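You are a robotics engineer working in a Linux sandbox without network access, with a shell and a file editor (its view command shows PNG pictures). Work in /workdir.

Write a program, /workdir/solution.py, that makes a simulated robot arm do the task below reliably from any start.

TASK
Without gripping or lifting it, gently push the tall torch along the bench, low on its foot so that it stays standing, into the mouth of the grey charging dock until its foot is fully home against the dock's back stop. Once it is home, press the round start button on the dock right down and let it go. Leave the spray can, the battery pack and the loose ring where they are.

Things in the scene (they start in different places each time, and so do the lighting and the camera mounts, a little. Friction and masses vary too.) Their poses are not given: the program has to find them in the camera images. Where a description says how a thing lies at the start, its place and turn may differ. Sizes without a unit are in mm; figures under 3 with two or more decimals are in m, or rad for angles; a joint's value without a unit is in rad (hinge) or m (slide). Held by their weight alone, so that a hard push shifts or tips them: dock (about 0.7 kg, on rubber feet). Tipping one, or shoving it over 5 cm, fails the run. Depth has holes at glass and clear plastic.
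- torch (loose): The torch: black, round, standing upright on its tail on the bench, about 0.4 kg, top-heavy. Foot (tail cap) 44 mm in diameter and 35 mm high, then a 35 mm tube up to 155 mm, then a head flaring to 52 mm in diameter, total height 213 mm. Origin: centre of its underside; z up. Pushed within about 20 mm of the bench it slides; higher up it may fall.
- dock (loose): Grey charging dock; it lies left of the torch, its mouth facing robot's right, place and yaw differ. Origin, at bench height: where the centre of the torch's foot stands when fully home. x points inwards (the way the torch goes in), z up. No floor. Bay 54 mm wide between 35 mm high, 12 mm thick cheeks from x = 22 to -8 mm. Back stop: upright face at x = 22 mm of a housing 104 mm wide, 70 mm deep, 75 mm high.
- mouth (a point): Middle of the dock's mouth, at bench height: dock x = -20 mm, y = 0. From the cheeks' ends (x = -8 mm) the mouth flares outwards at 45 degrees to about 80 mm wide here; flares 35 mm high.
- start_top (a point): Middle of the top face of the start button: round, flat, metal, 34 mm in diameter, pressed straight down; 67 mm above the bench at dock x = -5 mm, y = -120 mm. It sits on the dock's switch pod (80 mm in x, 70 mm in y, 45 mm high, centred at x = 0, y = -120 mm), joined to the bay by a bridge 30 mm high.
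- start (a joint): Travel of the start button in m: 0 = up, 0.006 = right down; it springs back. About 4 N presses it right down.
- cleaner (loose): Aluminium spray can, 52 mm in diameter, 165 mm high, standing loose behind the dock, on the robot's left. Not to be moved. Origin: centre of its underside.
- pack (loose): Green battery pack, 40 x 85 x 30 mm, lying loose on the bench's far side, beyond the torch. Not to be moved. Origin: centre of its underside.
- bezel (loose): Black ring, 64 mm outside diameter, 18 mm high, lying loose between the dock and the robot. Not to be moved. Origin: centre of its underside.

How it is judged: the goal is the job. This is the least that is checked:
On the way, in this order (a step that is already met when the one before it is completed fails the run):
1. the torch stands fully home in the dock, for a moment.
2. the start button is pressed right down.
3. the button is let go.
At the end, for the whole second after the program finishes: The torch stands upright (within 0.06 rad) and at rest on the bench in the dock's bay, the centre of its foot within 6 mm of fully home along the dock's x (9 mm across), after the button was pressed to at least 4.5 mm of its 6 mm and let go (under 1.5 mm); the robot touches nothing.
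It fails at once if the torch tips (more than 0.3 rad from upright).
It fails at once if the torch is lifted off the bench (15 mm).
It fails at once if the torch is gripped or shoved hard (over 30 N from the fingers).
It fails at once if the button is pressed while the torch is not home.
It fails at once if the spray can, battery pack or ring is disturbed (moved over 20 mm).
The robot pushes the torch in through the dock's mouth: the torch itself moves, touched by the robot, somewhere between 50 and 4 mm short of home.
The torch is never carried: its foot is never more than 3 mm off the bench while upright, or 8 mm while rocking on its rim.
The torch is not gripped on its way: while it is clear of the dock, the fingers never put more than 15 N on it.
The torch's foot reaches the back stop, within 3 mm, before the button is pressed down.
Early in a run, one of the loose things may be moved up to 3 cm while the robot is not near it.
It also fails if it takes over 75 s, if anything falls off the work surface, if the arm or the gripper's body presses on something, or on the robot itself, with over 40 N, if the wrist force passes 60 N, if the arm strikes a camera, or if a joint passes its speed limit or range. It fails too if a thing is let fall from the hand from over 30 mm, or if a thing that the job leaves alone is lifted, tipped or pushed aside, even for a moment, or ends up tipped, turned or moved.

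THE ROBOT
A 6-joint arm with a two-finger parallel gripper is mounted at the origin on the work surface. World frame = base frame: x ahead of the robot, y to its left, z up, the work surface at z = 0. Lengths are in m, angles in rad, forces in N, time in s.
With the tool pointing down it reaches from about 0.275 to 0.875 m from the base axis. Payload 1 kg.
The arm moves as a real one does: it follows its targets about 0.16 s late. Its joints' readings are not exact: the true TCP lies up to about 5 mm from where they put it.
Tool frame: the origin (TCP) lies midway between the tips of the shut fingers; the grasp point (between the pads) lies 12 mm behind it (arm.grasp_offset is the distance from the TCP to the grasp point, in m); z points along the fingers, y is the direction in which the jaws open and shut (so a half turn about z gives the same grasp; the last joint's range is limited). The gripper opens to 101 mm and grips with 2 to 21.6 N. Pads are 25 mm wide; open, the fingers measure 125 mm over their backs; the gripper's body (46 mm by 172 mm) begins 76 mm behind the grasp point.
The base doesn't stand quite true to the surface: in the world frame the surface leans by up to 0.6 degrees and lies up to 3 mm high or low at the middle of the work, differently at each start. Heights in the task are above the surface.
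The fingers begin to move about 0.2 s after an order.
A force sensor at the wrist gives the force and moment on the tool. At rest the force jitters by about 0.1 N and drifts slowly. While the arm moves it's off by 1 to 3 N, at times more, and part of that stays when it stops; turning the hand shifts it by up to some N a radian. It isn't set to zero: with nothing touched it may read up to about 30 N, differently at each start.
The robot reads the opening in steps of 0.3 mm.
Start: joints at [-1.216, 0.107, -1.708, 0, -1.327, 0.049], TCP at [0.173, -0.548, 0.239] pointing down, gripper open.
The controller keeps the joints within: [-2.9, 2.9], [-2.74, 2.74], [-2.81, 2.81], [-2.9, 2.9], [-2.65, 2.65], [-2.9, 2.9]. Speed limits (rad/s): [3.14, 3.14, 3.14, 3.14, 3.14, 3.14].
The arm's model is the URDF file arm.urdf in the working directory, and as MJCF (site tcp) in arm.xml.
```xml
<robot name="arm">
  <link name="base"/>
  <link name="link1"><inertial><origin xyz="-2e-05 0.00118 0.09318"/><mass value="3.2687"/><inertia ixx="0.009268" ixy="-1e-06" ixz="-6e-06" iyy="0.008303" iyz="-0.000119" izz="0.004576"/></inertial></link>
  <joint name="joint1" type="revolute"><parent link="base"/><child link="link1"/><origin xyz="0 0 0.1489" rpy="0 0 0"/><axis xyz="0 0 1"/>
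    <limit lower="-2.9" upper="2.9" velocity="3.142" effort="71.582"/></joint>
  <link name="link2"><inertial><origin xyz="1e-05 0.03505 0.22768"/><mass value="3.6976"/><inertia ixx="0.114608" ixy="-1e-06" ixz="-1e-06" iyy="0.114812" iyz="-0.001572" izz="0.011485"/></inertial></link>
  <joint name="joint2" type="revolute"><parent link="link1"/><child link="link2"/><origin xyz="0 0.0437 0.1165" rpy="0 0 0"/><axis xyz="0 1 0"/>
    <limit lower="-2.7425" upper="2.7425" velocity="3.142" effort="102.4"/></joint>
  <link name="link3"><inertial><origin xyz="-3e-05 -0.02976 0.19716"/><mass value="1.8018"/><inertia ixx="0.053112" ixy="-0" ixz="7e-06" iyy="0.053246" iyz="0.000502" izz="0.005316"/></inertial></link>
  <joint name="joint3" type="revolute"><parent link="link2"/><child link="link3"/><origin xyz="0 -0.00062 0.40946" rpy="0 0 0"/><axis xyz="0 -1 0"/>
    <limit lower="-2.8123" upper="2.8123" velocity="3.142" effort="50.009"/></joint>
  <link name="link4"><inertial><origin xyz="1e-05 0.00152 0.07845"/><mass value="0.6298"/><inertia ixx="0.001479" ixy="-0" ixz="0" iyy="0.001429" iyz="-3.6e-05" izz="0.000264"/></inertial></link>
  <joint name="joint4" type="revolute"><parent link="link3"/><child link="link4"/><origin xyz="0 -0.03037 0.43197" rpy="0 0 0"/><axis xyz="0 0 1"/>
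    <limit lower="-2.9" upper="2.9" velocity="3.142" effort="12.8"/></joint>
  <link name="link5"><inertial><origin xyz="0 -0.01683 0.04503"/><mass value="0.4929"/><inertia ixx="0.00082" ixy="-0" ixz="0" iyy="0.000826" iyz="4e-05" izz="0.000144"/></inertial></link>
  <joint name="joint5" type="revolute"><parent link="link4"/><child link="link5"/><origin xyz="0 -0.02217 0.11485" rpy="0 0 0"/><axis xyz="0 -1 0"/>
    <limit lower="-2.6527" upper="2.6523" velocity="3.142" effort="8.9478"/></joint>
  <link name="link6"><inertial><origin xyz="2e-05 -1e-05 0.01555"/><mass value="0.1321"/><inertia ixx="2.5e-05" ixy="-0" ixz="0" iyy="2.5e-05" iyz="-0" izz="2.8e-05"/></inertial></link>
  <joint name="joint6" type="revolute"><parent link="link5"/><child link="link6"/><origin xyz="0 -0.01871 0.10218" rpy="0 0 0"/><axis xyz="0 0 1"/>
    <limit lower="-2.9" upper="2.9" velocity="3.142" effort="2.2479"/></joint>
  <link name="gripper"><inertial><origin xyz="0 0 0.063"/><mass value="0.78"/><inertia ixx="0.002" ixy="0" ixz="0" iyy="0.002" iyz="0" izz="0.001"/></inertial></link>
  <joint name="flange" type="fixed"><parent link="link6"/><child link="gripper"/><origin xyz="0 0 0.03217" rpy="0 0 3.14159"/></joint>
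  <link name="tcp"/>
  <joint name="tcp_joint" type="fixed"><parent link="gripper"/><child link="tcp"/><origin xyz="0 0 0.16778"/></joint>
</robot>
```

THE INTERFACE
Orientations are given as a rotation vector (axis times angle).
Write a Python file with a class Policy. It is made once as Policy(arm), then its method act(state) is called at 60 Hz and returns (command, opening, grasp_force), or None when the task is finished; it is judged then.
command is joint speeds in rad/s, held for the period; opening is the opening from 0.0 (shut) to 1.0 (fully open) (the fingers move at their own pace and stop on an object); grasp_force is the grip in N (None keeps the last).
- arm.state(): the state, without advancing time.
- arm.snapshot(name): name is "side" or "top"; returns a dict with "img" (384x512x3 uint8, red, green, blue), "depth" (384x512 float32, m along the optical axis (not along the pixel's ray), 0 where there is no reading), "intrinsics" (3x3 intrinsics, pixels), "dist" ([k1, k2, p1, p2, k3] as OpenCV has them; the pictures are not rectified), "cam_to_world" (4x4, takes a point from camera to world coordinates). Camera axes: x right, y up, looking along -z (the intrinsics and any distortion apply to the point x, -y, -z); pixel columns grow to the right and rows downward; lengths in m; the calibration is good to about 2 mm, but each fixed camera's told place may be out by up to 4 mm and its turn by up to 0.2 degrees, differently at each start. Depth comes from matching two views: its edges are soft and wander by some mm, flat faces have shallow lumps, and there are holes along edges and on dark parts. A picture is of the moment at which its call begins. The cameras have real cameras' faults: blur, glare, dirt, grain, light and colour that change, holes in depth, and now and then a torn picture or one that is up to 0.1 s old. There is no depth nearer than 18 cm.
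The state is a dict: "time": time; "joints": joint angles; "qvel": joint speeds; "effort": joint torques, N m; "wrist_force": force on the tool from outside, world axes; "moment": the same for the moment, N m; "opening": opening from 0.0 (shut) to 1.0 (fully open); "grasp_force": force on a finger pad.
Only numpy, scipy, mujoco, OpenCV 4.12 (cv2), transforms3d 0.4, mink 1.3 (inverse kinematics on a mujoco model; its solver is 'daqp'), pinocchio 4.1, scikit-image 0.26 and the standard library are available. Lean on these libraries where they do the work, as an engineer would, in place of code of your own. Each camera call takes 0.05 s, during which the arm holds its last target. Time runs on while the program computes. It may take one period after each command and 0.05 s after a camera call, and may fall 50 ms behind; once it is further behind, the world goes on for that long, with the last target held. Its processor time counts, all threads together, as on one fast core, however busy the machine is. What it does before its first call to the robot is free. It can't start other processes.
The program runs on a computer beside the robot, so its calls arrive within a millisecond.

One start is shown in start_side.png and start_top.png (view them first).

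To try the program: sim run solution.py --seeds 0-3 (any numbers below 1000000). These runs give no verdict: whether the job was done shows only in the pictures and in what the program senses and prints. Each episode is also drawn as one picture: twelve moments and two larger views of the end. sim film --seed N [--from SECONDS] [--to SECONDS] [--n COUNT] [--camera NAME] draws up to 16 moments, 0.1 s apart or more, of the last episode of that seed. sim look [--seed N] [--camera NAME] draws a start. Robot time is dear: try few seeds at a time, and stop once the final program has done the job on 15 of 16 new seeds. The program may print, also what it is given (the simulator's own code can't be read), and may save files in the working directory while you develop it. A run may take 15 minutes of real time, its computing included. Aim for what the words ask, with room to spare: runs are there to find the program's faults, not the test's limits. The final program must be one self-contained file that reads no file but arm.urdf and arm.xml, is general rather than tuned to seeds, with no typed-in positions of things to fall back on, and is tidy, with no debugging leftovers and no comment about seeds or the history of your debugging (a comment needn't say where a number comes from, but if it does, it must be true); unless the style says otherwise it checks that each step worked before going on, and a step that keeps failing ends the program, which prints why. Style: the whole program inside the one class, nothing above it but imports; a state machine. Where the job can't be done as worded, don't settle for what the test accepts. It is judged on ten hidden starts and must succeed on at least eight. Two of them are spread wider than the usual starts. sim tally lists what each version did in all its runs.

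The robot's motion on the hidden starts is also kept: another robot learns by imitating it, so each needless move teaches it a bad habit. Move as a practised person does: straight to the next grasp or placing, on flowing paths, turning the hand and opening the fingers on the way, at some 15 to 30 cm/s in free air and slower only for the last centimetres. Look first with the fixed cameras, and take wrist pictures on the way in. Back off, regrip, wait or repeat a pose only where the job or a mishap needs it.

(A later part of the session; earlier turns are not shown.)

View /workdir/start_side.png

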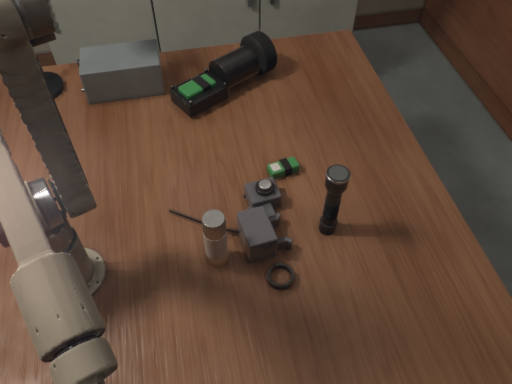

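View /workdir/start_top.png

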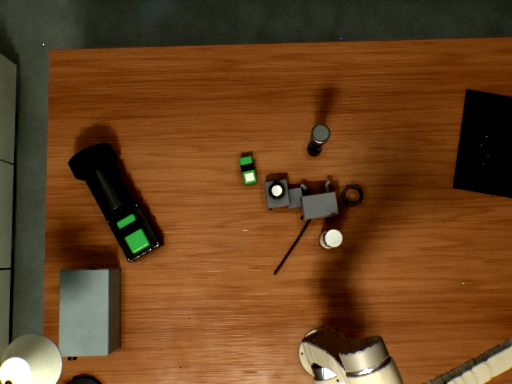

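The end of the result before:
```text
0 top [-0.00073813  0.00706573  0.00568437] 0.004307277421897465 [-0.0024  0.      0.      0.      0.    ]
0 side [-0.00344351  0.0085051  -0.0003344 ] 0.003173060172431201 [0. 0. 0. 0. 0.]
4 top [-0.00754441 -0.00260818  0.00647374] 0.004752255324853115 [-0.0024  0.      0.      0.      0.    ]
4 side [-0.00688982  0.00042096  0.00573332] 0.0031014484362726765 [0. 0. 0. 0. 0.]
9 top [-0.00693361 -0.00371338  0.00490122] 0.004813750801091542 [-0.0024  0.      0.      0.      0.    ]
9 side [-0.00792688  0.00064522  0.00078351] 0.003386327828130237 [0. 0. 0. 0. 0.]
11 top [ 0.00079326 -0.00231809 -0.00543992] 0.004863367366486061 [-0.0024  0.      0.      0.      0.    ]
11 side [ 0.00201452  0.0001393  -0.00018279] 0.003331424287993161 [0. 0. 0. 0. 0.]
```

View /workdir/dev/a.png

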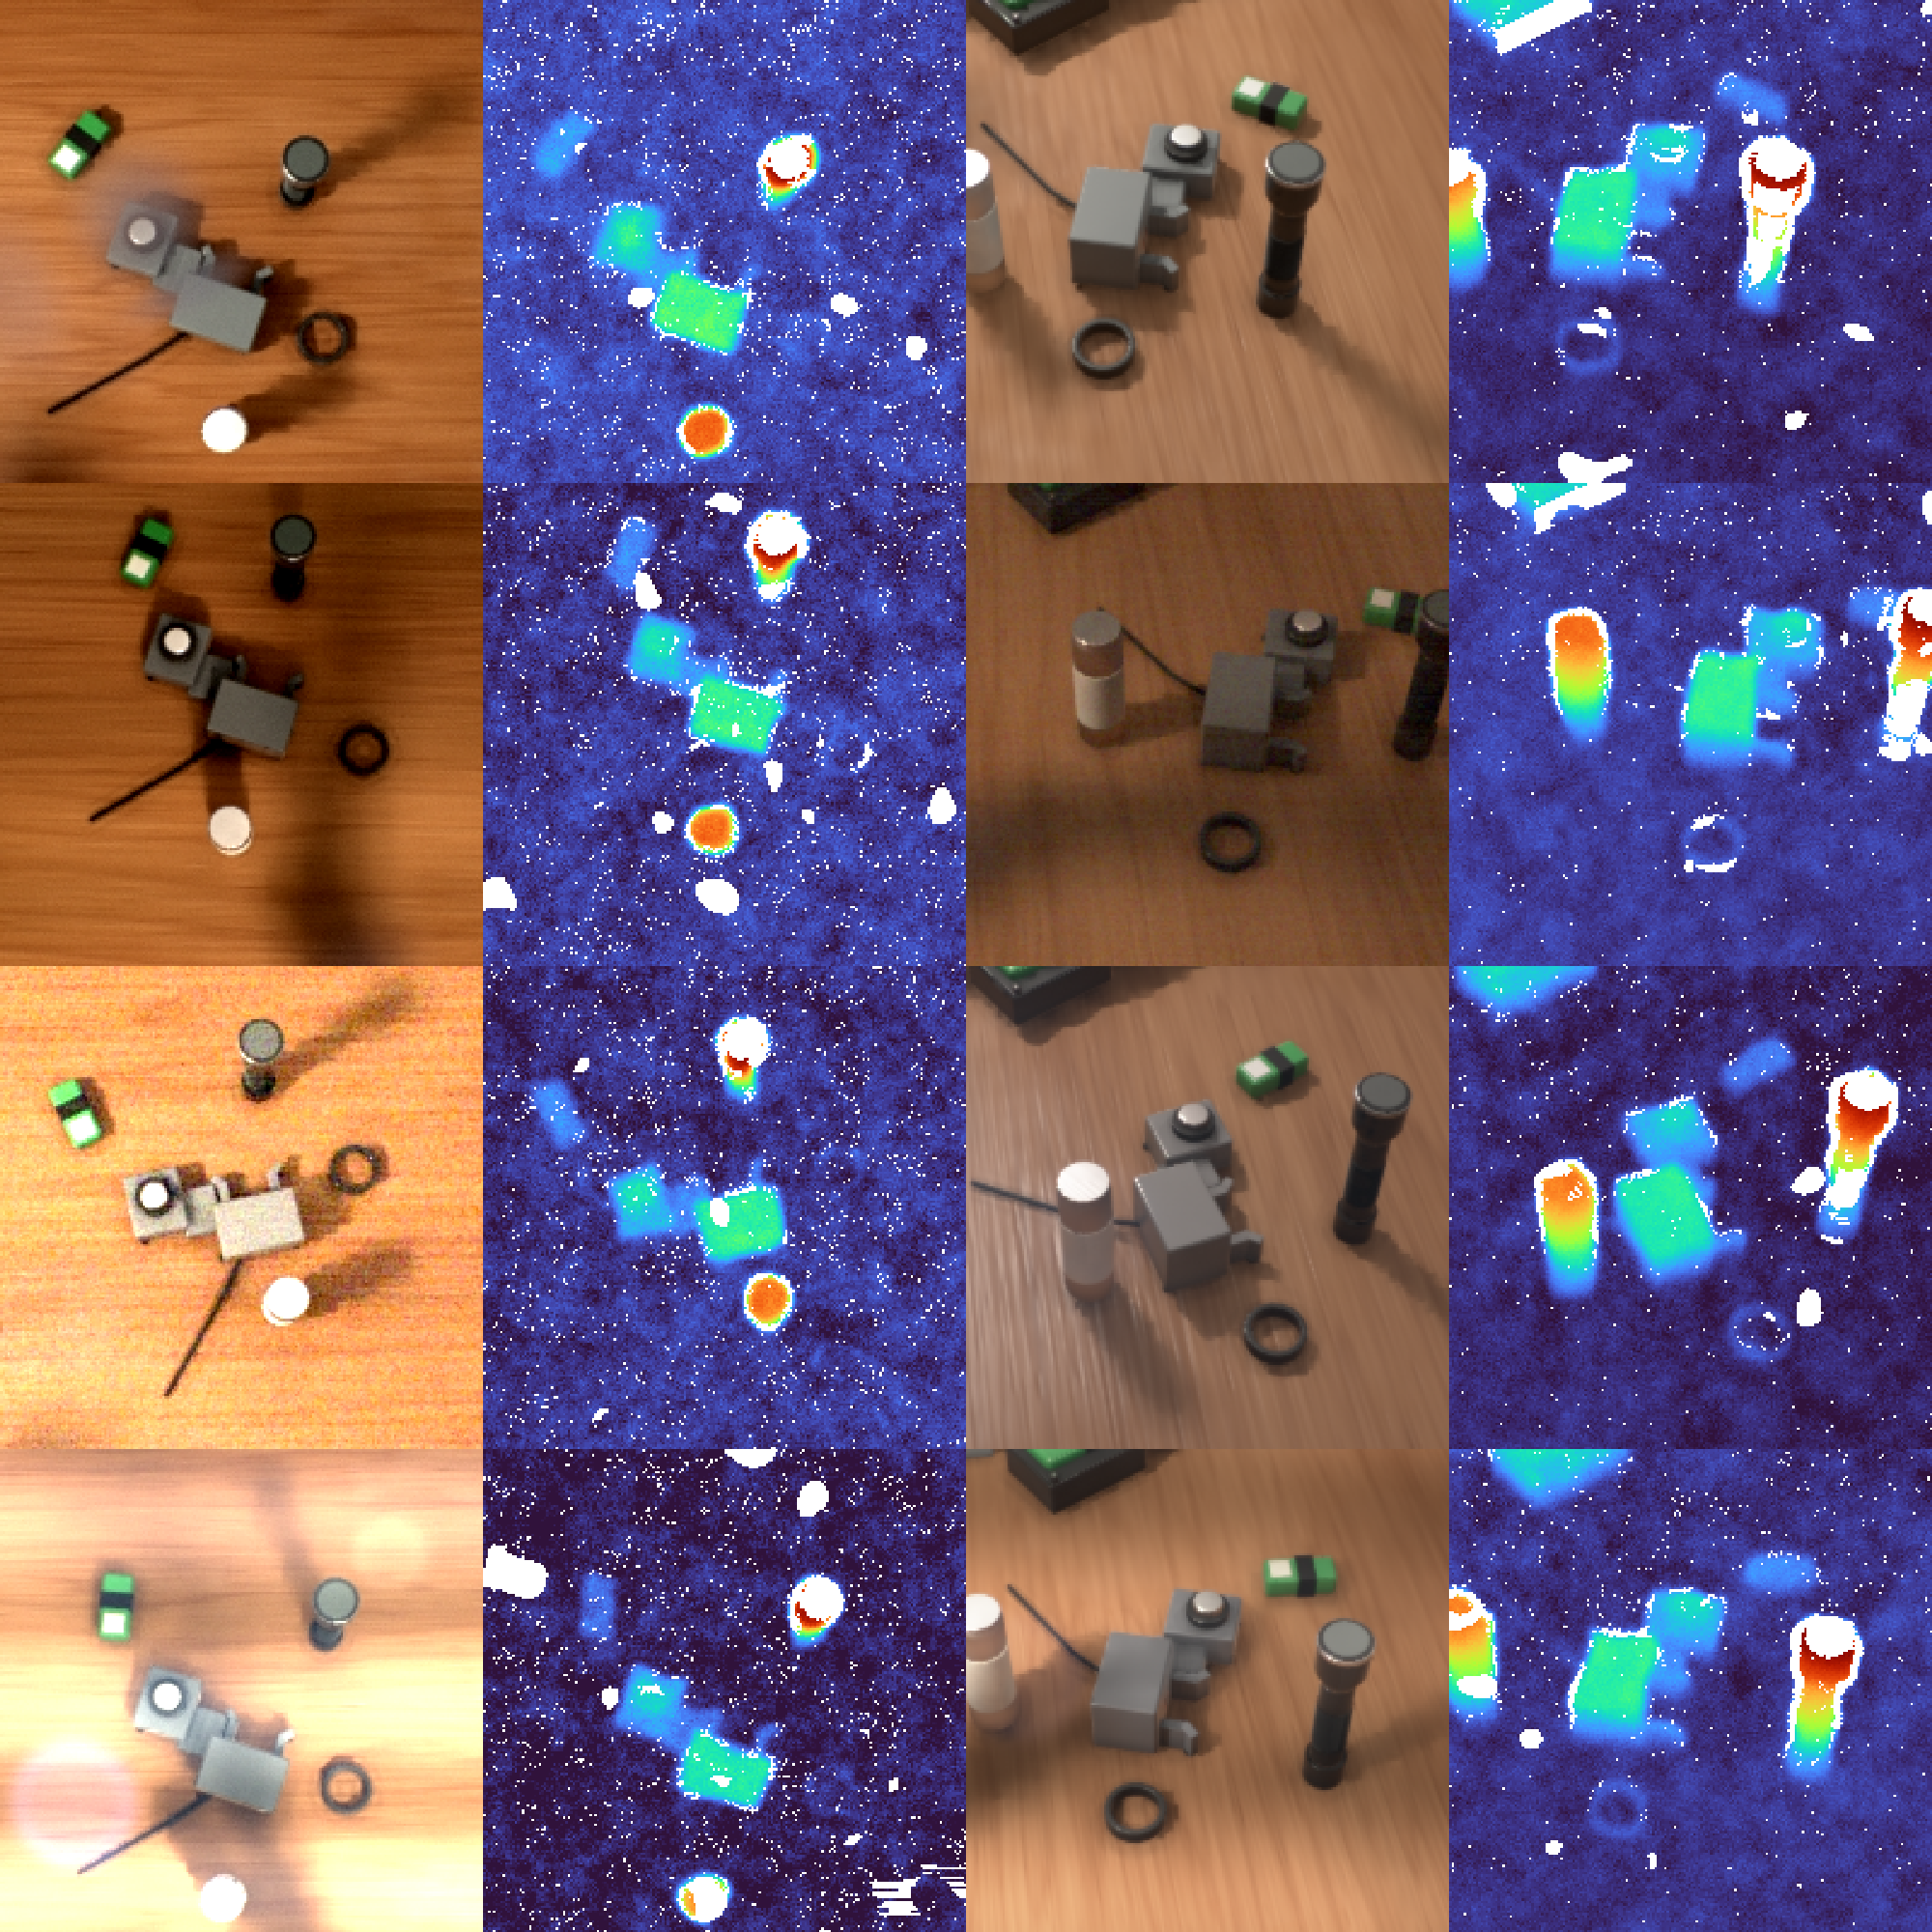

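```bash
cd /workdir; cat > dev/probe.py <<'E'
import numpy as np, pickle, mujoco, mink
from scipy.spatial.transform import Rotation as R, Slerp
class Policy:
    def __init__(s, arm):
        s.arm=arm; s.m=mujoco.MjModel.from_xml_path('arm.xml'); s.c=mink.Configuration(s.m); s.k=mink.Configuration(s.m)
        s.t=mink.FrameTask('tcp','site',1,1); s.g=None; s.log=[]; s.pics=[]; s.open=.28
    def pose(s,c):
        T=c.get_transform_frame_to_world('tcp','site').as_matrix(); return T[:3,3].copy(),T[:3,:3].copy()
    def cmd(s,p,Rm):
        s.t.set_target(mink.SE3.from_rotation_and_translation(mink.SO3.from_matrix(Rm),p))
        v=np.clip(mink.solve_ik(s.c,[s.t],1/60,'daqp',1e-6),-2.5,2.5); s.c.integrate_inplace(v,1/60); return v
    def move(s,p,Rm,T):
        p0,R0=s.pose(s.c); sl=Slerp([0,1],R.from_matrix([R0,Rm])); n=int(T*60)
        for i in range(1,n+1):
            u=i/n;u=u*u*(3-2*u); yield s.cmd(p0+(np.array(p)-p0)*u,sl(u).as_matrix())
    def wait(s,T):
        for i in range(int(T*60)): yield np.zeros(6)
    def ori(s,h,t): return (R.from_euler('z',h)*R.from_euler('y',np.pi-t)).as_matrix()
    def run(s):
        print(s.pose(s.c))
        yield from s.move([.48,-.3,.3],s.ori(np.pi/2+.3,-1.0+1.0),2)
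        yield from s.wait(.4); s.pics.append([s.arm.snapshot(n) for n in('side','top')]+[s.st])
        yield from s.move([.48,-.3,.3],s.ori(np.pi+.3,0),1.5)
        yield from s.wait(.4); s.pics.append([s.arm.snapshot(n) for n in('side','top')]+[s.st])
        O=s.ori(np.pi,.35)
        yield from s.move([.72,-.2,.025],O,2.5)
        yield from s.wait(.6); s.pics.append([s.arm.snapshot(n) for n in('side','top')]+[s.st])
        p=np.array([.72,-.2,.025])
        for i in range(120):
            p[0]-=.05/60; yield s.cmd(p,O)
            if i==60: s.arm.snapshot('side')
        for i in range(60):
            p[0]-=.015/60; yield s.cmd(p,O)
        yield from s.wait(.6); f0=s.st['wrist_force'][2]
        while s.st['wrist_force'][2]-f0<6 and p[2]>-.015:
            p[2]-=.012/60; yield s.cmd(p,O)
        yield from s.wait(.6)
        yield from s.move(p+[0,0,.03],O,.7)
        yield from s.wait(.3)
    def act(s, st):
        s.st=st
        if s.g is None: s.c.update(st['joints']); s.g=s.run()
        s.k.update(st['joints'])
        s.log.append(np.r_[st['time'],s.pose(s.c)[0],s.pose(s.k)[0],st['wrist_force'],s.c.q,st['joints'],st['opening']])
        v=next(s.g,None)
        if v is None:
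            pickle.dump((np.array(s.log),s.pics),open('dev/probe.pkl','wb')); return None
        return v,s.open,10
E
sim run dev/probe.py --seeds 1; cat > dev/v3.py <<'E'
import pickle,numpy as np,cv2
np.set_printoptions(precision=1,suppress=True,linewidth=200)
L,P=pickle.load(open('dev/probe.pkl','rb'))
for r in L[::6]: print('%.2f'%r[0],r[1:4]*1e3,(r[4:7]-r[1:4])*1e3,r[7:10]-L[0,7:10],(r[16:22]-r[10:16])*1e3)
cv2.imwrite('dev/a.png',np.vstack([np.hstack([cv2.resize(p[i]['img'][...,::-1],None,fx=1.5,fy=1.5,interpolation=cv2.INTER_CUBIC) for i in (0,1)]) for p in P]))
E
python dev/v3.py; ls pics
```

View /workdir/dev/a.png

```text
seed 1: ran (16.6 s)
  peaks (forces smoothed over 0.04 s; joint_speed as a share of its limit): {'wrist_N': 8.59, 'joint_speed': 0.49}
  printed:
    (array([ 0.17366322, -0.54802819,  0.23828719]), array([[ 3.00300719e-01, -9.53841999e-01,  2.21779295e-03],
           [-9.53844529e-01, -3.00299152e-01,  1.01645623e-03],
           [-3.03537294e-04, -2.42067221e-03, -9.99997024e-01]]))
seed 1 drawn, picture: /workdir/pics/film_13_1.png
1 run
0.00 [ 173.7 -548.   238.3] [0. 0. 0.] [0. 0. 0.] [0. 0. 0. 0. 0. 0.]
0.10 [ 175.9 -546.2  238.7] [-2.1 -1.8 -0.4] [0.2 0.  0. ] [-4.6  2.7  2.2  0.1  0.7 -4.8]
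0.20 [ 182.2 -541.1  240. ] [-7.7 -6.5 -1.1] [-0.3 -0.1 -0.1] [-16.2   9.2   7.7  -1.    2.1 -15. ]
0.30 [ 192.3 -533.   242. ] [-13.  -11.3  -1.4] [-0.3 -0.   0.3] [-27.9  14.8  13.1  -1.4   3.7 -26.8]
0.40 [ 205.5 -522.2  244.7] [-18.1 -15.2  -2.6] [-0.1 -0.4  0.8] [-39.1  19.5  15.6  -1.7   5.3 -38.3]
0.50 [ 221.5 -509.3  247.9] [-22.3 -18.4  -3.8] [-0.3  1.   0.6] [-49.1  22.4  16.3  -1.8   6.9 -49. ]
0.60 [ 239.8 -494.4  251.6] [-25.8 -21.4  -4.4] [-0.2  0.3 -0.1] [-58.3  23.3  15.8  -1.8   8.5 -58.8]
0.70 [ 260.  -478.1  255.7] [-28.8 -23.9  -4.9] [ 0.3 -0.2 -1.3] [-66.4  22.2  13.6  -1.7  10.  -67.3]
0.80 [ 281.5 -460.7  260. ] [-31.1 -25.9  -5.2] [-0.4 -0.7  0.2] [-73.1  19.4   9.9  -1.6  11.2 -74.3]
0.90 [ 303.9 -442.5  264.5] [-32.7 -27.3  -5.4] [-0.1  0.4 -0.1] [-78.1  15.1   5.   -1.5  12.  -79.6]
1.00 [ 326.8 -424.   269.1] [-33.7 -28.2  -5.5] [ 0.1 -0.5  1.1] [-81.1   9.6  -0.8  -1.4  12.5 -82.8]
1.10 [ 349.7 -405.5  273.8] [-34.1 -28.4  -5.6] [-1.3 -0.   0. ] [-82.1   3.3  -7.3  -1.4  13.1 -84. ]
1.20 [ 372.2 -387.3  278.3] [-34.3 -27.3  -6.7] [ 0.1  0.1 -0.8] [-80.8  -2.6 -15.1  -1.1  12.6 -83. ]
1.30 [ 393.7 -369.9  282.6] [-33.3 -26.4  -6.5] [-0.4  0.1  1.6] [-77.6  -8.5 -20.7  -1.1  12.4 -79.9]
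1.40 [ 413.8 -353.6  286.7] [-31.5 -25.   -5.4] [ 1.1  0.7 -0.4] [-72.3 -14.4 -24.5  -1.1  11.7 -74.8]
1.50 [ 432.1 -338.7  290.4] [-29.2 -22.9  -4.9] [ 0.1  0.2 -0.2] [-65.3 -17.9 -27.2  -1.1  10.9 -68. ]
1.60 [ 448.1 -325.8  293.6] [-26.1 -20.2  -4.4] [-0.5  2.  -1.3] [-56.8 -19.6 -28.1  -1.    9.9 -59.7]
1.70 [ 461.4 -315.1  296.3] [-22.2 -17.   -3.7] [-0.6 -0.3 -0.4] [-47.  -19.5 -26.8  -1.    8.7 -50. ]
1.80 [ 471.4 -306.9  298.3] [-17.7 -13.2  -2.9] [-0.5  1.2  1.1] [-36.1 -17.6 -23.5  -0.9   7.1 -39.2]
1.90 [ 477.8 -301.8  299.6] [-12.4  -9.1  -1.9] [0.7 0.7 1. ] [-24.4 -13.4 -17.5  -1.3   5.1 -27.3]
2.00 [ 480. -300.  300.] [-6.5 -4.8 -0.9] [ 0.4  0.5 -0.2] [-12.1  -7.3  -9.5  -1.8   2.7 -14.3]
2.10 [ 480. -300.  300.] [-2.3 -1.7 -0.3] [ 0.4  0.4 -0.1] [-3.5 -2.6 -3.4 -2.1  0.9 -4.9]
2.20 [ 480. -300.  300.] [-1.2 -1.1 -0.1] [ 0.2  0.2 -0.4] [-1.3 -0.9 -1.2 -2.6  0.1 -1.4]
2.30 [ 480. -300.  300.] [-0.8 -1.   0. ] [ 0.3  0.2 -0.2] [-0.8 -0.4 -0.5 -2.7 -0.1 -0.4]
2.40 [ 480. -300.  300.] [-0.7 -1.   0.1] [-0.  0.  0.] [-0.7 -0.2 -0.2 -2.7 -0.1 -0.1]
2.60 [ 480. -300.  300.] [-0.5 -0.8  0.2] [-0.1  0.2 -0.2] [-0.3 -0.1  0.1 -2.7 -0.2 19.6]
2.70 [ 480. -300.  300.] [-0.4 -0.8  0.2] [ 0.  -0.2  0.2] [-0.1 -0.1  0.1 -2.7 -0.2 61.3]
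2.80 [ 480. -300.  300.] [-0.4 -0.7  0.2] [-0.1  0.   0.6] [  0.   -0.1   0.1  -2.7  -0.2 107. ]
2.90 [ 480. -300.  300.] [-0.4 -0.7  0.2] [-0.3  0.4  0. ] [  0.1  -0.1   0.1  -2.7  -0.2 148.4]
3.00 [ 480. -300.  300.] [-0.4 -0.7  0.2] [-0.6 -0.1 -0.2] [  0.1  -0.1   0.1  -2.7  -0.2 182.5]
3.10 [ 480. -300.  300.] [-0.3 -0.7  0.2] [ 0.1 -0.  -0.3] [  0.1  -0.1   0.1  -2.7  -0.2 208.5]
3.20 [ 480. -300.  300.] [-0.4 -0.7  0.2] [ 1.2  0.2 -1.1] [  0.1  -0.1   0.1  -2.7  -0.2 226. ]
3.30 [ 480. -300.  300.] [-0.3 -0.7  0.2] [ 0.2  0.8 -0.5] [  0.1  -0.1   0.1  -2.7  -0.2 235.1]
3.40 [ 480. -300.  300.] [-0.3 -0.7  0.2] [ 0.6 -0.2  0.1] [  0.1  -0.    0.1  -2.7  -0.2 235.6]
3.50 [ 480. -300.  300.] [-0.4 -0.7  0.2] [-0.3  0.6 -0.4] [  0.1  -0.1   0.1  -2.7  -0.2 227.6]
3.60 [ 480. -300.  300.] [-0.3 -0.7  0.2] [ 0.3  0.4 -1.3] [  0.1  -0.1   0.1  -2.7  -0.2 211.1]
3.70 [ 480. -300.  300.] [-0.3 -0.7  0.2] [ 0.1  0.2 -0.9] [  0.1  -0.1   0.1  -2.7  -0.2 186. ]
3.80 [ 480. -300.  300.] [-0.3 -0.7  0.2] [0.9 0.5 0. ] [  0.1  -0.1   0.1  -2.7  -0.2 152.4]
3.90 [ 480. -300.  300.] [-0.3 -0.7  0.2] [-0.5  0.8 -0.3] [  0.1  -0.1   0.1  -2.7  -0.2 110.2]
4.00 [ 480. -300.  300.] [-0.3 -0.7  0.2] [-0.1  0.9 -0.5] [ 0.1 -0.1  0.1 -2.7 -0.2 59.6]
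4.10 [ 480. -300.  300.] [-0.3 -0.7  0.2] [-0.   0.9 -0.3] [ 0.1 -0.1  0.1 -2.7 -0.2 21.3]
4.20 [ 480. -300.  300.] [-0.3 -0.7  0.2] [ 0.2  0.6 -0.1] [ 0.1 -0.1  0.1 -2.7 -0.2  6.7]
4.30 [ 480. -300.  300.] [-0.3 -0.7  0.2] [ 0.2  0.8 -0.1] [ 0.1 -0.1  0.1 -2.7 -0.2  2. ]
4.40 [ 480. -300.  300.] [-0.3 -0.6  0.2] [ 0.1  0.8 -0. ] [ 0.2 -0.1  0.1 -2.7 -0.2  0.6]
4.60 [ 481.1 -299.5  298.7] [-1.4 -1.1  1.5] [ 0.2  0.7 -0.2] [-2.  -3.1 -0.6 -1.7 -1.2 -3.7]
4.70 [ 484.4 -298.2  295. ] [-3.8 -2.2  4.8] [ 0.2  0.3 -0.2] [ -7.1 -10.3  -1.9   0.9  -3.6 -12. ]
4.80 [ 489.5 -296.   289.1] [-6.6 -3.5  8.2] [0.  0.7 0.6] [-12.4 -18.4  -3.9   3.1  -5.7 -21. ]
4.90 [ 496.5 -293.1  281.1] [-9.3 -4.5 11. ] [-0.1  0.8  0.2] [-17.3 -26.1  -7.    5.2  -7.4 -29.6]
5.00 [ 505.  -289.6  271.4] [-11.7  -5.5  13.5] [-0.6  0.1  0.9] [-21.3 -33.5 -10.6   6.8  -8.5 -37.2]
5.10 [ 514.8 -285.5  260.1] [-13.8  -6.4  15.8] [0.1 1.2 0.1] [-24.4 -40.8 -14.6   8.   -8.8 -43.7]
5.20 [ 525.9 -280.9  247.4] [-15.7  -7.2  17.9] [-0.3  0.8  0.4] [-26.7 -47.8 -19.3   8.6  -8.4 -48.9]
5.30 [ 538.  -275.8  233.5] [-17.3  -7.9  19.6] [-0.3 -0.   0.6] [-28.2 -54.4 -24.5   8.8  -7.2 -53. ]
5.40 [ 550.9 -270.4  218.7] [-18.6  -8.5  21. ] [-0.4 -0.  -0.8] [-29.  -60.4 -30.2   8.6  -5.2 -55.8]
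5.50 [ 564.5 -264.8  203.2] [-19.6  -8.9  22. ] [-0.1 -0.   0.3] [-29.1 -65.7 -36.3   7.9  -2.6 -57.5]
5.60 [ 578.5 -258.9  187.1] [-20.4  -9.3  22.6] [ 0.3  1.7 -0.6] [-28.7 -70.1 -42.5   7.    0.7 -58.1]
5.70 [ 592.8 -253.   170.7] [-20.9  -9.5  22.8] [-0.5  0.3 -0.9] [-27.8 -73.6 -48.7   5.8   4.4 -57.7]
5.80 [ 607.2 -247.   154.2] [-21.   -9.6  22.7] [ 0.6  0.8 -0.4] [-26.5 -76.1 -54.7   4.4   8.9 -56.4]
5.90 [ 621.5 -241.   137.9] [-21.   -9.5  22.2] [-0.6  1.3 -0.4] [-24.9 -77.5 -60.2   3.   12.9 -54.4]
6.00 [ 635.5 -235.2  121.8] [-20.7  -9.3  21.4] [-0.8 -0.6  0.6] [-23.1 -77.8 -65.    1.6  16.9 -51.8]
6.10 [ 649.1 -229.5  106.3] [-20.2  -9.   20.2] [0.1 1.2 0.1] [-21.1 -77.  -68.8   0.3  20.6 -48.7]
6.20 [ 662.  -224.2   91.5] [-19.4  -8.5  18.6] [-0.2  1.7  0.3] [-19.  -74.9 -71.5  -0.8  23.8 -45.1]
6.30 [ 674.1 -219.1   77.6] [-18.4  -8.   16.7] [ 0.9  0.5 -0.9] [-16.9 -71.6 -72.8  -1.8  26.4 -41.2]
6.40 [ 685.2 -214.5   64.9] [-17.2  -7.3  14.4] [0.6 2.1 0.4] [-14.7 -66.9 -72.4  -2.6  28.1 -37.1]
6.50 [ 695.  -210.4   53.6] [-15.7  -6.6  11.9] [ 0.8 -0.  -0.9] [-12.5 -60.8 -69.8  -3.6  28.8 -32.6]
6.60 [ 703.5 -206.9   43.9] [-13.9  -5.8   9.1] [ 0.2  0.8 -1. ] [-10.3 -53.1 -65.   -4.2  28.4 -27.9]
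6.70 [ 710.5 -204.    35.9] [-11.9  -4.7   5.9] [-0.9 -1.2  0.4] [ -8.1 -43.7 -57.5  -4.2  26.5 -23. ]
6.80 [ 715.6 -201.8   30. ] [-9.6 -3.5  2.4] [-0.1  1.3 -1.6] [ -5.8 -32.4 -47.   -4.   23.3 -17.7]
6.90 [ 718.9 -200.5   26.3] [-7.  -2.2 -1.2] [ 0.7  0.5 -0.8] [ -3.5 -19.2 -33.7  -3.7  18.4 -12.2]
7.00 [ 720. -200.   25.] [-4.7 -0.8 -3.9] [ 0.3  0.7 -0.6] [ -1.2  -6.1 -18.5  -2.9  10.2  -6.3]
7.10 [ 720. -200.   25.] [-1.7 -0.5 -3.2] [ 0.2  0.9 -0.2] [ 0.   0.7 -5.8 -2.8  4.4 -2.1]
7.20 [ 720. -200.   25.] [ 0.  -0.9 -0.5] [-0.   0.8 -0.2] [ 0.   0.4 -0.5 -2.9  1.6 -0.6]
7.30 [ 720. -200.   25.] [ 0.4 -0.9  0.1] [ 0.3  0.2 -0.3] [-0.   0.4  0.7 -2.8  0.8 -0.1]
7.40 [ 720. -200.   25.] [-0.1 -0.6 -0.5] [ 0.4  0.5 -0.3] [ 0.1  0.9  0.2 -2.4  0.5 -0. ]
7.50 [ 720. -200.   25.] [ 0.2 -0.8  0.2] [0.2 0.5 0.2] [-0.   0.2  0.5 -2.6  0.2  0. ]
7.60 [ 720. -200.   25.] [ 0.3 -0.8  0.6] [ 0.3  0.7 -0.1] [ 0.1 -0.3  0.6 -2.5  0.1  0. ]
7.80 [ 715. -200.   25.] [ 5.1 -0.8  0.5] [0.6 0.4 0.4] [ 1.2 12.5 21.5 -2.2 -7.7  0.5]
7.90 [ 710. -200.   25.] [ 7.4 -0.2  0.7] [ 0.4  0.6 -0. ] [  2.5  17.6  30.5  -1.6 -11.8   1.1]
8.00 [ 705. -200.   25.] [8.  0.3 0.8] [0.2 1.  0.3] [  3.2  18.6  32.3  -1.2 -12.8   1.1]
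8.10 [ 700. -200.   25.] [ 7.9 -0.1  0.8] [-0.1  0.8  0.2] [  2.8  18.6  32.   -1.6 -12.7   1. ]
8.20 [ 695. -200.   25.] [ 7.8 -0.4  0.8] [ 0.6  1.4 -0.6] [  2.4  18.3  31.4  -1.7 -12.5   1. ]
8.30 [ 690. -200.   25.] [ 7.8 -0.5  0.7] [-0.1  1.2  0.4] [  2.3  18.1  30.8  -1.7 -12.2   1. ]
8.40 [ 685. -200.   25.] [ 7.7 -0.6  0.6] [0.8 0.6 0.2] [  2.2  17.9  30.3  -1.7 -11.9   1. ]
8.50 [ 680. -200.   25.] [ 7.7 -0.7  0.6] [ 0.6  0.6 -0.3] [  2.1  17.7  29.8  -1.7 -11.6   1. ]
8.60 [ 675. -200.   25.] [ 7.7 -0.7  0.6] [ 0.1  1.4 -0.6] [  2.2  17.5  29.4  -1.7 -11.4   1. ]
8.70 [ 670. -200.   25.] [ 7.7 -0.7  0.6] [ 0.5  0.6 -0.6] [  2.2  17.3  29.   -1.7 -11.1   1. ]
8.85 [ 665. -200.   25.] [ 6.  -0.8  0.7] [0.4 0.3 0.1] [ 1.7 13.3 22.5 -2.  -9.   0.8]
8.95 [ 660. -200.   25.] [ 7.2 -0.6  0.5] [ 0.   0.8 -0.5] [  2.2  15.8  26.3  -1.7 -10.1   1. ]
9.05 [ 655. -200.   25.] [ 7.6 -0.6  0.4] [ 1.1  0.6 -0.6] [  2.3  16.7  27.3  -1.7 -10.2   1.1]
9.15 [ 650. -200.   25.] [ 7.7 -0.7  0.5] [0.5 0.6 0.3] [  2.3  16.6  27.3  -1.7 -10.3   1.1]
9.25 [ 645. -200.   25.] [ 7.7 -0.7  0.5] [0.9 0.9 0.1] [  2.3  16.4  27.1  -1.7 -10.2   1.1]
9.35 [ 640. -200.   25.] [ 7.7 -0.7  0.5] [ 0.1  0.3 -0. ] [  2.3  16.2  26.7  -1.7 -10.    1.2]
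9.45 [ 635. -200.   25.] [ 7.7 -0.7  0.5] [ 0.1  1.  -0.3] [ 2.4 16.1 26.4 -1.7 -9.9  1.2]
9.55 [ 630. -200.   25.] [ 7.7 -0.7  0.5] [0.7 1.2 0.1] [ 2.4 15.9 26.1 -1.7 -9.7  1.2]
9.65 [ 625. -200.   25.] [ 7.7 -0.7  0.5] [ 0.6  0.3 -0.1] [ 2.4 15.8 25.8 -1.6 -9.6  1.2]
9.75 [ 620. -200.   25.] [ 7.7 -0.7  0.5] [0.4 0.7 0.4] [ 2.5 15.7 25.6 -1.6 -9.4  1.3]
9.85 [ 618.5 -200.    25. ] [ 4.3 -0.7  0.6] [0.1 0.5 0.2] [ 1.4  8.6 14.5 -2.  -6.   0.7]
9.95 [ 617. -200.   25.] [ 3.  -0.8  0.6] [ 0.2  0.6 -0.5] [ 0.9  5.6  9.8 -2.2 -3.6  0.5]
10.05 [ 615.5 -200.    25. ] [ 2.6 -0.7  0.4] [0.9 0.8 0.2] [ 1.   4.8  8.3 -2.2 -2.9  0.4]
10.15 [ 614. -200.   25.] [ 2.5 -0.6  0.3] [0.6 0.5 0.3] [ 0.9  4.8  7.9 -2.2 -2.8  0.4]
10.25 [ 612.5 -200.    25. ] [ 2.4 -0.6  0.3] [0.7 0.6 0. ] [ 0.9  4.8  7.8 -2.2 -2.7  0.4]
10.35 [ 611. -200.   25.] [ 2.4 -0.6  0.3] [0.6 0.4 0. ] [ 0.9  4.7  7.7 -2.2 -2.7  0.4]
10.45 [ 609.5 -200.    25. ] [ 2.4 -0.7  0.3] [0.5 0.7 0.4] [ 0.9  4.7  7.7 -2.2 -2.7  0.4]
10.55 [ 608. -200.   25.] [ 2.4 -0.7  0.3] [ 0.6  0.5 -0.3] [ 0.9  4.6  7.6 -2.2 -2.7  0.4]
10.65 [ 606.5 -200.    25. ] [ 2.3 -0.7  0.3] [ 0.6  0.6 -0.3] [ 0.9  4.6  7.6 -2.2 -2.7  0.4]
10.75 [ 605. -200.   25.] [ 2.3 -0.7  0.3] [ 0.6  0.8 -0.4] [ 0.9  4.6  7.5 -2.2 -2.7  0.4]
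10.85 [ 605. -200.   25.] [ 0.9 -0.6  0.3] [0.2 1.  0.1] [ 0.4  1.6  3.  -2.4 -1.3  0.2]
10.95 [ 605. -200.   25.] [ 0.3 -0.7  0.3] [0.7 0.8 0. ] [ 0.2  0.4  1.  -2.5 -0.3  0. ]
11.05 [ 605. -200.   25.] [ 0.2 -0.6  0.3] [ 0.6  0.8 -0.1] [ 0.2  0.   0.5 -2.5 -0.1  0. ]
11.15 [ 605. -200.   25.] [ 0.1 -0.6  0.2] [ 0.7  0.7 -0.3] [ 0.2  0.   0.3 -2.5 -0.  -0. ]
11.25 [ 605. -200.   25.] [ 0.1 -0.6  0.2] [ 0.7  0.7 -0.1] [ 0.2  0.   0.3 -2.5 -0.  -0. ]
11.35 [ 605. -200.   25.] [ 0.1 -0.6  0.2] [ 0.7  0.7 -0.3] [ 0.2  0.   0.2 -2.5 -0.  -0. ]
11.45 [ 605.  -200.    23.8] [ 0.1 -0.6  1.4] [ 0.7  0.6 -0.2] [ 0.2 -1.5  0.4 -2.5 -1.6 -0.1]
11.55 [ 605.  -200.    22.6] [ 0.3 -0.7  2.4] [0.7 0.6 0. ] [ 0.2 -2.9  0.5 -2.5 -2.3 -0.3]
11.65 [ 605.  -200.    21.4] [ 0.5 -0.8  2.9] [ 0.6  0.4 -0.1] [ 0.2 -3.5  0.8 -2.6 -2.4 -0.4]
11.75 [ 605.  -200.    20.2] [ 0.2 -0.7  2.5] [ 0.6  0.5 -0.1] [ 0.2 -3.1  0.5 -2.5 -2.6 -0.6]
11.85 [ 605. -200.   19.] [ 0.  -0.6  2.2] [0.1 0.5 0.2] [ 0.2 -2.6  0.3 -2.4 -2.6 -0.4]
11.95 [ 605.  -200.    17.8] [ 0.1 -0.6  2.1] [0.6 0.4 0.1] [ 0.2 -2.5  0.5 -2.4 -2.6 -0.4]
12.05 [ 605.  -200.    16.6] [ 0.1 -0.6  2.1] [ 0.7  0.4 -0.1] [ 0.2 -2.4  0.5 -2.5 -2.6 -0.3]
12.15 [ 605.  -200.    15.4] [ 0.1 -0.6  2. ] [ 0.5  0.6 -0.3] [ 0.2 -2.3  0.5 -2.4 -2.6 -0.3]
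12.25 [ 605.  -200.    14.2] [ 0.1 -0.6  2. ] [ 0.4  0.9 -0. ] [ 0.2 -2.3  0.5 -2.5 -2.6 -0.3]
12.35 [ 605. -200.   13.] [ 0.  -0.7  2. ] [ 0.7  0.5 -0.1] [ 0.1 -2.3  0.5 -2.5 -2.6 -0.2]
12.45 [ 605.  -200.    11.8] [ 0.  -0.7  2. ] [0.4 0.6 0.3] [ 0.1 -2.3  0.5 -2.5 -2.6 -0.2]
12.55 [ 605.  -200.    10.6] [ 0.  -0.7  2. ] [0.5 0.7 0.4] [ 0.1 -2.3  0.5 -2.5 -2.6 -0.2]
12.65 [ 605.  -200.     9.4] [ 0.  -0.7  2. ] [0.4 0.8 0.4] [ 0.1 -2.3  0.4 -2.5 -2.6 -0.2]
12.75 [ 605.  -200.     8.2] [ 0.  -0.7  2. ] [0.  0.4 0.4] [ 0.1 -2.3  0.4 -2.5 -2.6 -0.2]
12.85 [ 605. -200.    7.] [ 0.  -0.7  2. ] [0.5 0.8 0.1] [ 0.1 -2.3  0.4 -2.5 -2.6 -0.2]
12.95 [ 605.  -200.     5.8] [ 0.  -0.7  2. ] [0.5 0.9 0.4] [ 0.1 -2.3  0.4 -2.5 -2.6 -0.2]
13.05 [ 605.  -200.     4.6] [ 0.  -0.7  2. ] [0.2 0.7 0.2] [ 0.1 -2.4  0.4 -2.5 -2.6 -0.2]
13.15 [ 605.  -200.     3.4] [ 0.  -0.7  2. ] [0.3 0.8 0.2] [ 0.1 -2.4  0.4 -2.5 -2.6 -0.2]
13.25 [ 605.  -200.     2.2] [ 0.  -0.7  2. ] [0.7 0.9 0.1] [ 0.1 -2.4  0.4 -2.5 -2.6 -0.2]
13.35 [ 605. -200.    1.] [ 0.1 -0.7  2. ] [ 0.7  0.7 -0.1] [ 0.1 -2.4  0.4 -2.5 -2.6 -0.2]
13.45 [ 605.  -200.    -0.2] [ 0.  -0.7  2.3] [0.5 0.5 1.3] [ 0.1 -2.5  0.7 -2.6 -3.4 -0.4]
13.55 [ 605.  -200.    -1.4] [ 0.1 -0.7  3.5] [0.1 1.1 2.8] [ 0.2 -3.6  1.4 -2.7 -5.5 -0.6]
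13.65 [ 605.  -200.    -2.6] [ 0.1 -0.7  4.6] [-0.3  1.4  4.9] [ 0.3 -4.7  1.9 -2.9 -7.6 -0.6]
13.75 [ 605.  -200.    -3.2] [ 0.1 -0.7  5.1] [-0.9  1.7  7.2] [ 0.4 -4.9  2.5 -3.  -9.  -0.7]
13.85 [ 605.  -200.    -3.2] [ 0.1 -0.7  5.1] [-1.1  2.   8. ] [ 0.4 -4.7  2.8 -3.2 -9.3 -0.6]
13.95 [ 605.  -200.    -3.2] [ 0.1 -0.7  5.1] [-1.2  2.   8.3] [ 0.4 -4.7  2.8 -3.2 -9.3 -0.6]
14.05 [ 605.  -200.    -3.2] [ 0.1 -0.7  5.1] [-1.2  2.1  8.2] [ 0.4 -4.7  2.8 -3.2 -9.3 -0.6]
14.15 [ 605.  -200.    -3.2] [ 0.1 -0.7  5.1] [-1.2  2.   8.2] [ 0.4 -4.7  2.8 -3.2 -9.3 -0.6]
14.25 [ 605.  -200.    -3.2] [ 0.1 -0.7  5.1] [-1.3  2.1  8.3] [ 0.4 -4.7  2.8 -3.2 -9.3 -0.6]
14.35 [ 605.  -200.    -2.8] [ 0.1 -0.7  4.7] [-1.2  2.   8.3] [ 0.4 -4.1  2.7 -3.2 -8.7 -0.6]
14.45 [ 605.  -200.     0.3] [ 0.1 -0.7  1.6] [-1.4  2.   8.3] [ 0.4 -0.   2.5 -3.3 -4.4 -0.2]
14.55 [ 605.  -200.     5.5] [ 0.1 -0.7 -3.6] [-0.8  1.7  5.4] [ 0.3  6.   1.2 -3.2  3.7  0.5]
14.65 [ 605.  -200.    11.8] [ 0.1 -0.7 -9.6] [0.3 0.7 0.2] [ 0.1 12.3 -1.3 -2.8 14.2  1.5]
14.75 [ 605.  -200.    18.1] [ -1.6  -0.4 -12.2] [ 0.3  0.6 -1.1] [ 0.  15.  -3.6 -2.8 15.   1.6]
14.85 [ 605.  -200.    23.3] [-0.7 -0.6 -9.8] [0.6 0.8 0.8] [ 0.2 11.9 -2.8 -3.1 13.6  1.3]
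14.95 [ 605.  -200.    26.4] [-0.4 -0.7 -6.6] [ 0.   0.2 -0.4] [ 0.1  7.7 -2.2 -2.9  9.7  0.9]
15.05 [ 605.  -200.    26.8] [-0.3 -0.6 -2.6] [0.3 0.8 0. ] [ 0.1  2.9 -1.3 -2.7  4.2  0.5]
15.15 [ 605.  -200.    26.8] [ 0.1 -0.7 -0.4] [0.3 0.2 0. ] [ 0.1  0.4 -0.3 -2.7  1.6  0.2]
15.25 [ 605.  -200.    26.8] [-0.3 -0.6 -0.4] [ 0.3  0.6 -0.4] [ 0.1  0.4 -0.5 -2.5  0.6  0.1]
film_13_1.png
```

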